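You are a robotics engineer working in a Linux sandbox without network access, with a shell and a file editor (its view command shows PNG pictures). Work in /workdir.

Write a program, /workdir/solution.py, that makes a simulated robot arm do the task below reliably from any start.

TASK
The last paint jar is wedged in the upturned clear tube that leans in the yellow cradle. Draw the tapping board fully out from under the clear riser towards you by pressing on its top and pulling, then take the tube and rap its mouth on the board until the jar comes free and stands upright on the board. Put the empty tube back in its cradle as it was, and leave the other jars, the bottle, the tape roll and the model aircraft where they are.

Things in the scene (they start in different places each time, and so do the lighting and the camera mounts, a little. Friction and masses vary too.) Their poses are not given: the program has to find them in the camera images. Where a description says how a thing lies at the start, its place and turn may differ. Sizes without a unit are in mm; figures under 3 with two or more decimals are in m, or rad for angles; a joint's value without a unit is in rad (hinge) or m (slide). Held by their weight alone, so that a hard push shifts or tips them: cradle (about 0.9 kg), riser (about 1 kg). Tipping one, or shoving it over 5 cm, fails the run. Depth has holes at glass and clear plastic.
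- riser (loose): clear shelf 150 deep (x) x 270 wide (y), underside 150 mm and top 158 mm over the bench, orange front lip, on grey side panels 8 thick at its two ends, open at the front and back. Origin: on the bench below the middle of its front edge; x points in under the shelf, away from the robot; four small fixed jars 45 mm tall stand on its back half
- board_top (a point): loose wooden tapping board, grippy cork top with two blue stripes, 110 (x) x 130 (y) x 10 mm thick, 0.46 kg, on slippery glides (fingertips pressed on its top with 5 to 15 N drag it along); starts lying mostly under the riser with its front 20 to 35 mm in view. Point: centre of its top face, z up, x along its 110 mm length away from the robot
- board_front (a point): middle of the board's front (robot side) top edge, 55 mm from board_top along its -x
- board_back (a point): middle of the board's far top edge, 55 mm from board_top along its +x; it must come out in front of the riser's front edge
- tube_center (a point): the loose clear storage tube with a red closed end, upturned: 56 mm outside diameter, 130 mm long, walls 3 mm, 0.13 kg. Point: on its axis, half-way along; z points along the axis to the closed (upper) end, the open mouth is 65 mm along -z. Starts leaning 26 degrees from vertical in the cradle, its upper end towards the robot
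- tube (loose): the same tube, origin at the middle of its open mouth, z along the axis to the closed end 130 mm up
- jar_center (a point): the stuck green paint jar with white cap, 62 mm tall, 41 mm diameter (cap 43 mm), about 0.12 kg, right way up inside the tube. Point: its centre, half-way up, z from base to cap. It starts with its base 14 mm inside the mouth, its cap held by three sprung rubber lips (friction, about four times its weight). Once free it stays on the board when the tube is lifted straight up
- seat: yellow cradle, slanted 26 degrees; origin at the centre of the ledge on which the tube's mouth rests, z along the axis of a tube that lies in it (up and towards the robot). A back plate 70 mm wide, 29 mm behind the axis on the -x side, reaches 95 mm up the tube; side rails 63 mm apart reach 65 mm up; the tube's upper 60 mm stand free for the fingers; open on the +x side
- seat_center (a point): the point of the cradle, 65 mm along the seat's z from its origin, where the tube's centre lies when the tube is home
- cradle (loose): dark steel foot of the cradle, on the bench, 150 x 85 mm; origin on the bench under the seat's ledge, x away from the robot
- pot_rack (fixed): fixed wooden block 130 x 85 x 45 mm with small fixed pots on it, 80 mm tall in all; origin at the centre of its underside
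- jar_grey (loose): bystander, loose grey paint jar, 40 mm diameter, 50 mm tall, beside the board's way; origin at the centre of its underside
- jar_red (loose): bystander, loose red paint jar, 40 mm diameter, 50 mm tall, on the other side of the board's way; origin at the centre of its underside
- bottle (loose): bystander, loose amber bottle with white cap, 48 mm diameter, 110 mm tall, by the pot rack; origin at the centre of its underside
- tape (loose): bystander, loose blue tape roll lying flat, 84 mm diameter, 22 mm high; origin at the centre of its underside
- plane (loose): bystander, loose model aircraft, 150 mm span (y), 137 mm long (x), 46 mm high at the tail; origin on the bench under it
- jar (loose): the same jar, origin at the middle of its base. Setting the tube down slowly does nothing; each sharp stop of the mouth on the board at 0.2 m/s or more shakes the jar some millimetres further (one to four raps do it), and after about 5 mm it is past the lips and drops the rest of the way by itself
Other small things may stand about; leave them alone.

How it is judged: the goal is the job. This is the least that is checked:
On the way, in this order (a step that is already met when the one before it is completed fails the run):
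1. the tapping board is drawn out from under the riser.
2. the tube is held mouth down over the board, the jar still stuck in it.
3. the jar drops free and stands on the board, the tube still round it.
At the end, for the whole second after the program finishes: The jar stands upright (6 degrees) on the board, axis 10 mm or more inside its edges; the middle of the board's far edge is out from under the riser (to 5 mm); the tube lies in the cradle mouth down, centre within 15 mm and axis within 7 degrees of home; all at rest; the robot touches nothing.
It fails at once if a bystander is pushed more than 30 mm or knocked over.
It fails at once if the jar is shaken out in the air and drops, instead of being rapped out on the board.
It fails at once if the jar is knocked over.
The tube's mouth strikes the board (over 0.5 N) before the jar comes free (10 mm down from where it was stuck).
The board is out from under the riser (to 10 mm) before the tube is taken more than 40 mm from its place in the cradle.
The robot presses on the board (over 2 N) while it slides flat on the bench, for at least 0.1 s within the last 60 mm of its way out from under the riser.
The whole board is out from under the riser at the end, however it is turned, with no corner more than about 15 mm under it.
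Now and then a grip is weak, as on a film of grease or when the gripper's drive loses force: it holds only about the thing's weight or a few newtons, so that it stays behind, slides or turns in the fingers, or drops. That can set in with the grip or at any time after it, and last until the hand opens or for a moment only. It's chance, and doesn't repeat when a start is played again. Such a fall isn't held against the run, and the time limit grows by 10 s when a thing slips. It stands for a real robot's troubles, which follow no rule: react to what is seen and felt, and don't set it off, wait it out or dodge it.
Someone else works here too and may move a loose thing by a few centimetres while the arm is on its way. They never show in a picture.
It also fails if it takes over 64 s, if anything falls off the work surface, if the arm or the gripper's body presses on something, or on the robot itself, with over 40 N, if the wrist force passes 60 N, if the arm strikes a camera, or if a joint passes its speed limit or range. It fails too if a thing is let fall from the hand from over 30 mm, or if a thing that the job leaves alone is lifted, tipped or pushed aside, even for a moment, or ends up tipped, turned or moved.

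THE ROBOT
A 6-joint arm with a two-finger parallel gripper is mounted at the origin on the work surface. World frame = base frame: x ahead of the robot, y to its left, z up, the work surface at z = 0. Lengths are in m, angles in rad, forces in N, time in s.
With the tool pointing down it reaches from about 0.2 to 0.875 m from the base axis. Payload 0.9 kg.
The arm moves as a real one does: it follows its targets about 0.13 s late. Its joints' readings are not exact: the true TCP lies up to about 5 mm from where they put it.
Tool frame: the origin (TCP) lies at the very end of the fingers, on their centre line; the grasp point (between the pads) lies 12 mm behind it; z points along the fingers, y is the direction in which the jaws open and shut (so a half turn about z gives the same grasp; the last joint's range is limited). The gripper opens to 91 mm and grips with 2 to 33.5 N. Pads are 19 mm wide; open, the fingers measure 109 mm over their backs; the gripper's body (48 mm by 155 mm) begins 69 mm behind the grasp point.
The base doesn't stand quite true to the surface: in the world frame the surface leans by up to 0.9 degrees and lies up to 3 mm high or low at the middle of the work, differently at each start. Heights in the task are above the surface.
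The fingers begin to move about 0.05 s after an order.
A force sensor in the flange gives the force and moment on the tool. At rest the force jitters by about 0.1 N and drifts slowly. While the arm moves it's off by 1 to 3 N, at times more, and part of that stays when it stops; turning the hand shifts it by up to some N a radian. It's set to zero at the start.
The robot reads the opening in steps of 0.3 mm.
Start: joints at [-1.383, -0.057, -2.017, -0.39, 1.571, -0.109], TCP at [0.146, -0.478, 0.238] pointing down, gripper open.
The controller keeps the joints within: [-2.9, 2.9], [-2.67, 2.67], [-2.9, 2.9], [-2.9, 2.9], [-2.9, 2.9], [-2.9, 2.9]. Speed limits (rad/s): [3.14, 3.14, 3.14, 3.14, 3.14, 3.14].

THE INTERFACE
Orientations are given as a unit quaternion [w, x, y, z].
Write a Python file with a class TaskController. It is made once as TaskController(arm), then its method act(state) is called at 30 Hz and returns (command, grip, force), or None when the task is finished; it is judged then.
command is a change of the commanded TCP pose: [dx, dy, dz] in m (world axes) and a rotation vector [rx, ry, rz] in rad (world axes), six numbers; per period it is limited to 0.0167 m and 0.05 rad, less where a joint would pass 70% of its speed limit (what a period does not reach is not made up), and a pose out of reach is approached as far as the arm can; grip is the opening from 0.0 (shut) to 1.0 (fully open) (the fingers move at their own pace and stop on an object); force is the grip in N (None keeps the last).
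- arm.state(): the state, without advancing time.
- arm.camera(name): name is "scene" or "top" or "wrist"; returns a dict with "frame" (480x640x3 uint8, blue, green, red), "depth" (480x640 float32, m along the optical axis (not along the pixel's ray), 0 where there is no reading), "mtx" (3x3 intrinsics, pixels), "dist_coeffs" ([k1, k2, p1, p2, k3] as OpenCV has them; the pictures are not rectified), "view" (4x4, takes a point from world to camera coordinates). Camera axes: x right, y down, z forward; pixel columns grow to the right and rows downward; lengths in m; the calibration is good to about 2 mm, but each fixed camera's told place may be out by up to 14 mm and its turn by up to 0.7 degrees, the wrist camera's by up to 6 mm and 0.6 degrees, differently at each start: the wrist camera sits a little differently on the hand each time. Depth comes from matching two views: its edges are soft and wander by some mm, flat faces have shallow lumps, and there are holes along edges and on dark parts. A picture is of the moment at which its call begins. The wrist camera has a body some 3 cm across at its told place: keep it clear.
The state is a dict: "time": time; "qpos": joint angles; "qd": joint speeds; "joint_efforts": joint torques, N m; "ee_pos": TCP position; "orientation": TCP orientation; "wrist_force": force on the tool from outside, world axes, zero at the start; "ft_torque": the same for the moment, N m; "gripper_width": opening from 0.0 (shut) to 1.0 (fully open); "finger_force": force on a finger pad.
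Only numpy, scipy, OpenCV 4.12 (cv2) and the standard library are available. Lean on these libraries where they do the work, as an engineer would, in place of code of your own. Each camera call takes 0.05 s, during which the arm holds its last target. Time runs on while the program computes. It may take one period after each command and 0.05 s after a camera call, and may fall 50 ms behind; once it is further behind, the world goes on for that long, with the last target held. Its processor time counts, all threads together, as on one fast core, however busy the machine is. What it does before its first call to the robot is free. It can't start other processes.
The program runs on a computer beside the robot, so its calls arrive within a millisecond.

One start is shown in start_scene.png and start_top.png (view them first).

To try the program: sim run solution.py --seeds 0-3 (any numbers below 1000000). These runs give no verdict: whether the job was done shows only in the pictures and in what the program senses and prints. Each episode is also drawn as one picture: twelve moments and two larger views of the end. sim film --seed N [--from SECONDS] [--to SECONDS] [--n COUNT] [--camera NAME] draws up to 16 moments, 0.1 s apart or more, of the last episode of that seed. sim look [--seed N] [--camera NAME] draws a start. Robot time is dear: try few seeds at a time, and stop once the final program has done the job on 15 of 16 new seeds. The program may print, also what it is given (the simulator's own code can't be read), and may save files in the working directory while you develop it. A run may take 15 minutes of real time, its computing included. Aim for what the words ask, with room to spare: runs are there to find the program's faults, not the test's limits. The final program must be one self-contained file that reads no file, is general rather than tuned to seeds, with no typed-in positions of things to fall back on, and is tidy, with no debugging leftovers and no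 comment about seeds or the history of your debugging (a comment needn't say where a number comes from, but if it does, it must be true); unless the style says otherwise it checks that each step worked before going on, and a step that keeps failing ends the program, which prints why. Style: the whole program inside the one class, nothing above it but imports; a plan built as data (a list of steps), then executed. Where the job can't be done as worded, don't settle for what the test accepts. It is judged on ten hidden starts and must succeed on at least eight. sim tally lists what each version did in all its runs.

View /workdir/start_scene.png

View /workdir/start_top.png

```bash
cd /workdir; ls -la; sim --help; sim run --help; sim look --help; sim film --help; nproc; python3 -V
```

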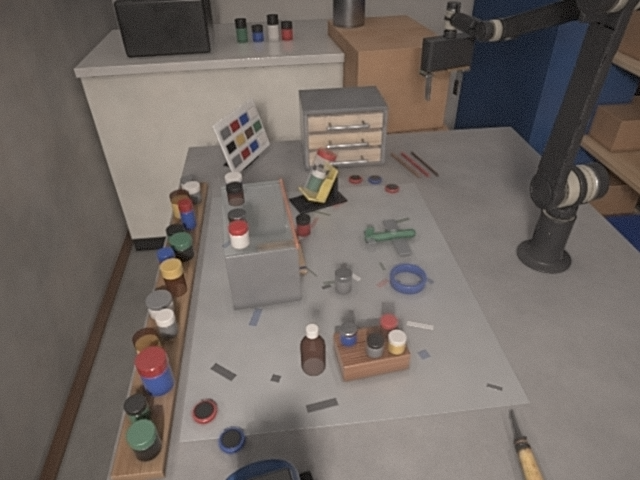

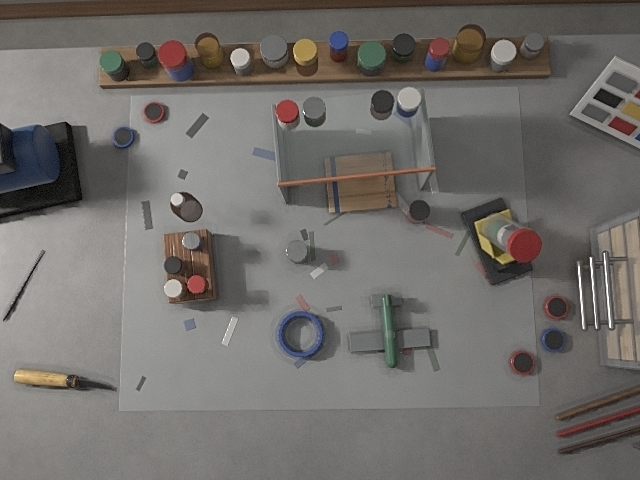

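```text
total 832
drwxr-xr-x  3 agent agent   4096 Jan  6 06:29 .
drwxr-xr-x 23 root  root    4096 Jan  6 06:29 ..
drwxr-xr-x  2 agent agent   4096 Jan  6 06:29 pics
-rw-r--r--  1 agent agent 429884 Jan  1  1970 start_scene.png
-rw-r--r--  1 agent agent 408444 Jan  1  1970 start_top.png
usage: sim [-h] {run,look,film,tally} ...

positional arguments:
  {run,look,film,tally}

options:
  -h, --help            show this help message and exit
usage: sim run [-h] [--seeds SEEDS] [--film] program

positional arguments:
  program

options:
  -h, --help     show this help message and exit
  --seeds SEEDS
  --film
usage: sim look [-h] [--seed SEED] [--camera CAMERA]

options:
  -h, --help       show this help message and exit
  --seed SEED
  --camera CAMERA
usage: sim film [-h] [--seed SEED] [--from START] [--to STOP] [--n N]
                [--camera CAMERA]

options:
  -h, --help       show this help message and exit
  --seed SEED
  --from START
  --to STOP
  --n N
  --camera CAMERA
4
Python 3.13.15
```

```bash
cd /workdir; for s in 0 1 2 3 4 5; do sim look --seed $s --camera top; done; sim look --seed 0 --camera wrist; ls pics; python3 -c "import matplotlib; print(matplotlib.__version__)"; python3 -c "import cv2, scipy; print(cv2.__version__, scipy.__version__)"
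```

```text
picture: /workdir/pics/look_1.png
picture: /workdir/pics/look_2.png
picture: /workdir/pics/look_3.png
picture: /workdir/pics/look_4.png
picture: /workdir/pics/look_5.png
picture: /workdir/pics/look_6.png
picture: /workdir/pics/look_7.png
look_1.png
look_2.png
look_3.png
look_4.png
look_5.png
look_6.png
look_7.png
4.12.0 1.16.1
Traceback (most recent call last):
  File "<string>", line 1, in <module>
    import matplotlib; print(matplotlib.__version__)
    ^^^^^^^^^^^^^^^^^
ModuleNotFoundError: No module named 'matplotlib'
```

```bash
cd /workdir; python3 -c "
import cv2,numpy as np
ims=[cv2.imread(f'pics/look_{i}.png') for i in range(1,7)]
print(ims[0].shape)
cv2.imwrite('m.png',np.vstack([np.hstack(ims[0:2]),np.hstack(ims[2:4]),np.hstack(ims[4:6])]))"
```

View /workdir/m.png

View /workdir/pics/look_7.png

```text
(480, 640, 3)
```

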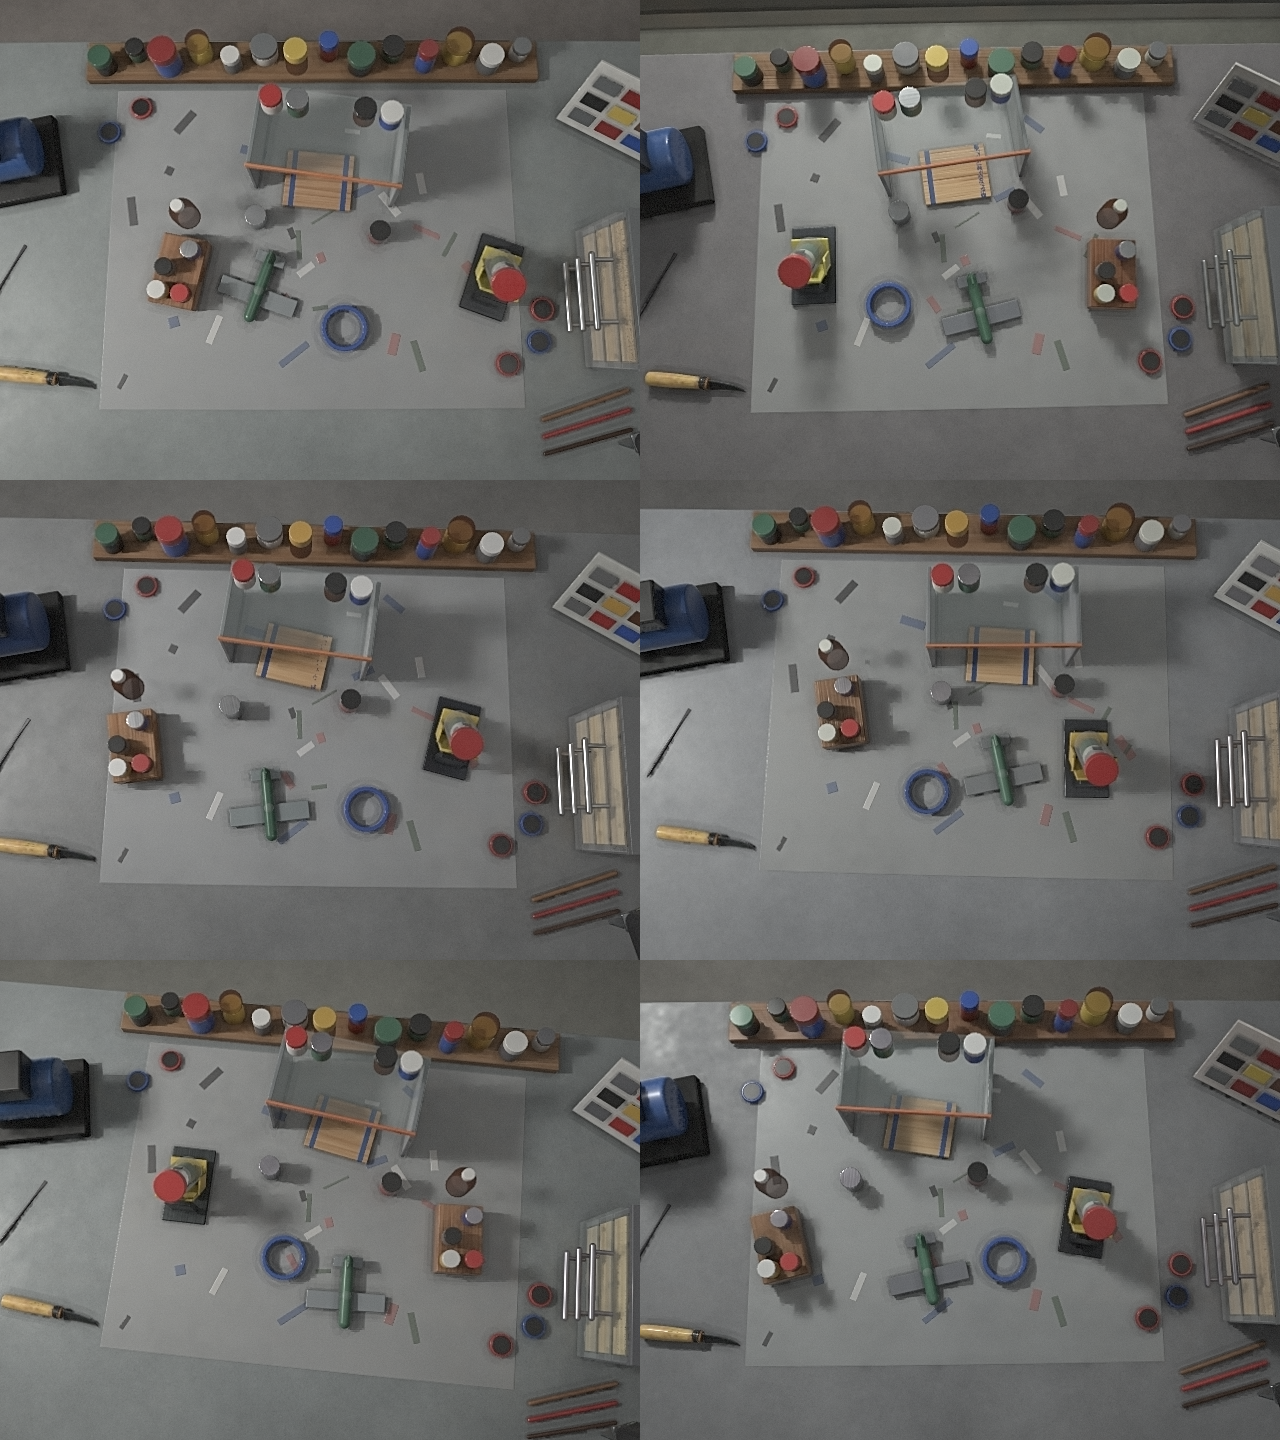

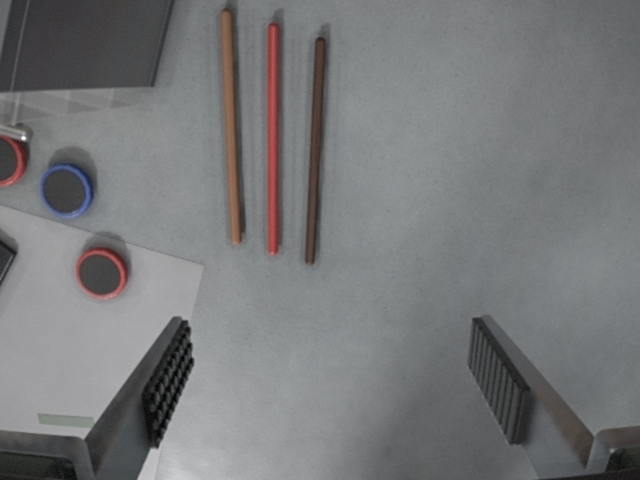

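```bash
cd /workdir; mkdir -p d; cat > dump.py <<'E'
import numpy as np, pickle, os, glob
class TaskController:
    def __init__(s, arm):
        s.arm=arm
    def act(s, st):
        d={n:s.arm.camera(n) for n in ('scene','top','wrist')}
        d['st']=st
        n=len(glob.glob('/workdir/d/s*.pkl'))
        pickle.dump(d,open(f'/workdir/d/s{int(abs(d["top"]["view"][0,3])*1e6)}.pkl','wb'))
        np.set_printoptions(precision=4,suppress=True)
        print(st)
        for n in ('scene','top','wrist'):
            print(n,d[n]['mtx'],d[n]['dist_coeffs'],np.linalg.inv(d[n]['view']))
        return None
E
sim run dump.py --seeds 0-1; ls d pics
```

```text
seed 0: ran (1.45 s)
  peaks (forces smoothed over 0.04 s; joint_speed as a share of its limit): {'wrist_N': 0.01, 'joint_speed': 0.0}
  printed:
    {'time': 0.0, 'qpos': array([-1.3819, -0.0571, -2.02  , -0.3869,  1.5709, -0.1092]), 'qd': array([ 0.0016, -0.0009, -0.0029, -0.0013, -0.0023, -0.    ]), 'joint_efforts': array([ -0.0152, -10.0642,   9.4034,  -1.9757,  -0.001 ,   0.0043]), 'ee_pos': array([ 0.1466, -0.4764,  0.2367]), 'orientation': array([-0.0018,  0.8043, -0.5943, -0.0019]), 'wrist_force': array([0., 0., 0.]), 'ft_torque': array([-0.    , -0.0005,  0.0003]), 'finger_force': 0.0, 'gripper_width': 1.0001206404913359}
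    scene [[472.7127   0.     320.1978]
     [  0.     472.7127 241.7015]
     [  0.       0.       1.    ]] [-0.0319  0.      0.      0.      0.    ] [[-0.9932  0.065  -0.0969  0.6276]
     [ 0.116   0.6412 -0.7585  0.8128]
     [ 0.0128 -0.7646 -0.6444  0.7702]
     [ 0.      0.      0.      1.    ]]
    top [[637.9839   0.     323.3927]
     [  0.     637.9839 228.7725]
     [  0.       0.       1.    ]] [-0.034  0.     0.     0.     0.   ] [[-0.013  -0.9827  0.1849  0.3372]
     [-0.9999  0.0141  0.0047 -0.0267]
     [-0.0072 -0.1848 -0.9828  1.2094]
     [ 0.      0.      0.      1.    ]]
    wrist [[505.2677   0.     320.0727]
     [  0.     505.2677 235.8915]
     [  0.       0.       1.    ]] [-0.1441  0.      0.      0.      0.    ] [[-0.9558 -0.2815 -0.085   0.171 ]
     [-0.294   0.9147  0.2772 -0.5502]
     [-0.0003  0.29   -0.957   0.3866]
     [ 0.      0.      0.      1.    ]]
seed 1: ran (1.45 s)
  peaks (forces smoothed over 0.04 s; joint_speed as a share of its limit): {'wrist_N': 0.01, 'joint_speed': 0.0}
  printed:
    {'time': 0.0, 'qpos': array([-1.3845, -0.0571, -2.02  , -0.3869,  1.5677, -0.1091]), 'qd': array([-0.0005,  0.0005, -0.0027, -0.0001,  0.0029,  0.0024]), 'joint_efforts': array([  0.1282, -10.1521,   9.386 ,  -1.9699,   0.064 ,   0.01  ]), 'ee_pos': array([ 0.1446, -0.4769,  0.2367]), 'orientation': array([-0.0006,  0.8035, -0.5954, -0.003 ]), 'wrist_force': array([0., 0., 0.]), 'ft_torque': array([0.0059, 0.0039, 0.0022]), 'finger_force': 0.0, 'gripper_width': 1.0001206404913359}
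    scene [[472.7127   0.     320.1978]
     [  0.     472.7127 241.7015]
     [  0.       0.       1.    ]] [-0.0319  0.      0.      0.      0.    ] [[-0.9929  0.0618 -0.1015  0.6425]
     [ 0.1177  0.6276 -0.7696  0.8007]
     [ 0.0161 -0.7761 -0.6304  0.7126]
     [ 0.      0.      0.      1.    ]]
    top [[637.9839   0.     323.3927]
     [  0.     637.9839 228.7725]
     [  0.       0.       1.    ]] [-0.034  0.     0.     0.     0.   ] [[-0.0197 -0.9831  0.1818  0.3247]
     [-0.9998  0.0209  0.0051 -0.002 ]
     [-0.0088 -0.1816 -0.9833  1.2241]
     [ 0.      0.      0.      1.    ]]
    wrist [[505.2677   0.     320.0727]
     [  0.     505.2677 235.8915]
     [  0.       0.       1.    ]] [-0.1441  0.      0.      0.      0.    ] [[-0.9566 -0.278  -0.0873  0.1693]
     [-0.2914  0.9156  0.2769 -0.5507]
     [ 0.003   0.2903 -0.9569  0.3866]
     [ 0.      0.      0.      1.    ]]
2 run
d:
s13576.pkl
s15190.pkl

pics:
look_1.png
look_2.png
look_3.png
look_4.png
look_5.png
look_6.png
look_7.png
```

```bash
cd /workdir; cat > lib.py <<'E'
import numpy as np, cv2, pickle
from scipy.spatial.transform import Rotation as Rot
np.set_printoptions(precision=4,suppress=True,linewidth=150)
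def cloud(c):
    u,v=np.meshgrid(np.arange(640.),np.arange(480.))
    r=cv2.undistortPoints(np.stack([u,v],-1).reshape(-1,1,2),c['mtx'],np.array(c['dist_coeffs'])).reshape(480,640,2)
    r=np.dstack([r,np.ones((480,640))]); T=np.linalg.inv(c['view'])
    return (r*c['depth'][...,None])@T[:3,:3].T+T[:3,3]
def hmap(c,lo=-.02,hi=.2):
    P=cloud(c); im=cv2.applyColorMap(np.clip((P[...,2]-lo)/(hi-lo)*255,0,255).astype('u1'),cv2.COLORMAP_TURBO); im[c['depth']==0]=0; return im
E
python3 -c "
from lib import *
import glob
d=pickle.load(open(sorted(glob.glob('d/s*'))[0],'rb'))
cv2.imwrite('m.png',np.vstack([np.hstack([d[n]['frame'],hmap(d[n])]) for n in ('scene','top','wrist')]))
st=d['st'];T=np.eye(4);T[:3,:3]=Rot.from_quat(st['orientation'],scalar_first=True).as_matrix();T[:3,3]=st['ee_pos']
print(T,np.linalg.inv(T)@np.linalg.inv(d['wrist']['view']))
"
```

View /workdir/m.png

```text
[[ 0.2937 -0.9559 -0.0008  0.1466]
 [-0.9559 -0.2937  0.0052 -0.4764]
 [-0.0052 -0.0007 -1.      0.2367]
 [ 0.      0.      0.      1.    ]] [[ 0.0003 -0.9585 -0.285   0.0769]
 [ 1.      0.0002  0.0005 -0.0017]
 [-0.0004 -0.285   0.9585 -0.1503]
 [ 0.      0.      0.      1.    ]]
```

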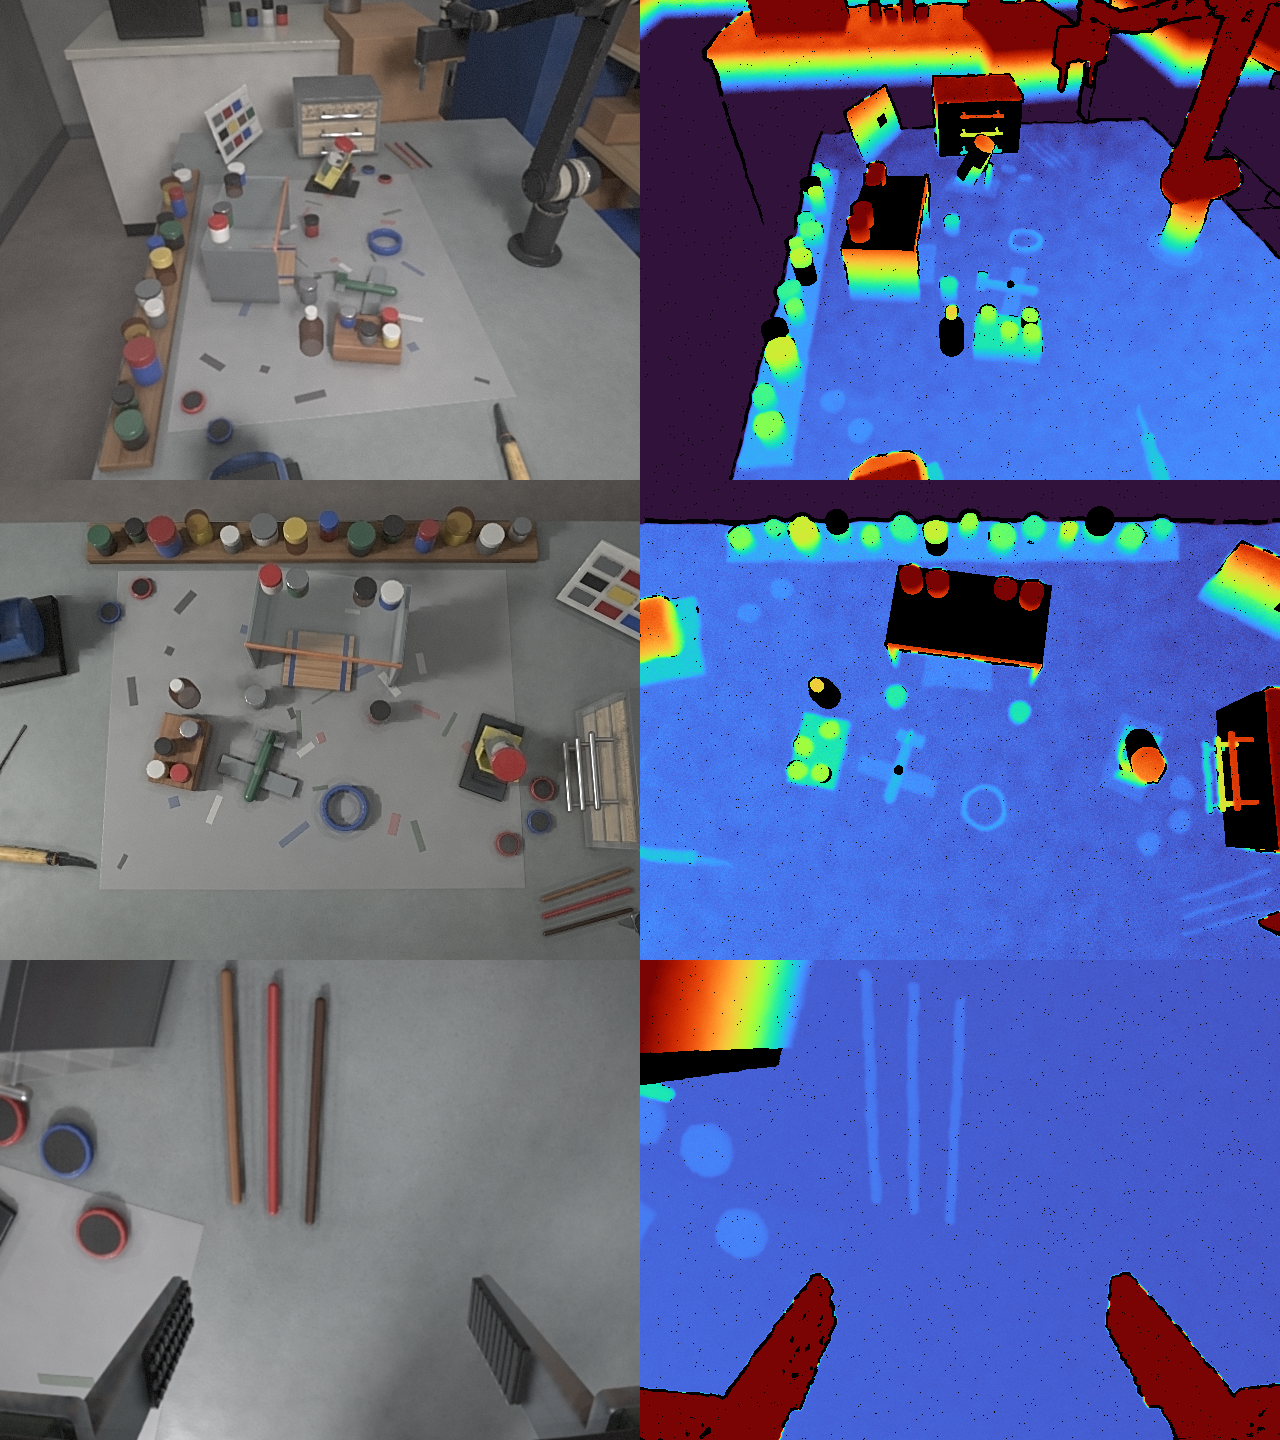

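```bash
cd /workdir; python3 -c "
from lib import *
import glob
out=[]
for f in sorted(glob.glob('d/s*')):
  d=pickle.load(open(f,'rb'))['top']
  P=cloud(d); h=cv2.cvtColor(d['frame'],cv2.COLOR_BGR2HSV)
  a=cv2.resize(d['frame'][80:340,130:560],None,fx=3,fy=3,interpolation=cv2.INTER_CUBIC); out.append(a)
  if not len(out)-1:
    for n,(u,v) in dict(cap=(508,285),yel=(484,270),lip=(320,175),board=(320,198),board2=(320,162),stripe=(290,195),bench=(400,280),rack=(190,275),tail=(270,255),front=(318,209)).items(): print(n,P[v,u],h[v,u])
cv2.imwrite('m.png',np.vstack(out))
"
```

View /workdir/m.png

```text
cap [ 0.4364 -0.326   0.1554] [  0 160 140]
yel [ 0.4747 -0.3142  0.0479] [ 26 240  34]
lip [ 0.6288 -0.0171  0.1563] [ 11 123 157]
board [ 0.622  -0.0152  0.0156] [ 14  91 154]
board2 [ 0.3372 -0.0267  1.2094] [ 16  54 108]
stripe [0.628  0.0422 0.0189] [113  83 102]
bench [ 0.4627 -0.1641  0.0089] [ 45   4 131]
rack [0.4722 0.2231 0.0546] [ 12 101 129]
tail [ 0.3372 -0.0267  1.2094] [68 43 88]
front [ 0.6028 -0.011   0.0048] [ 14  45 108]
```

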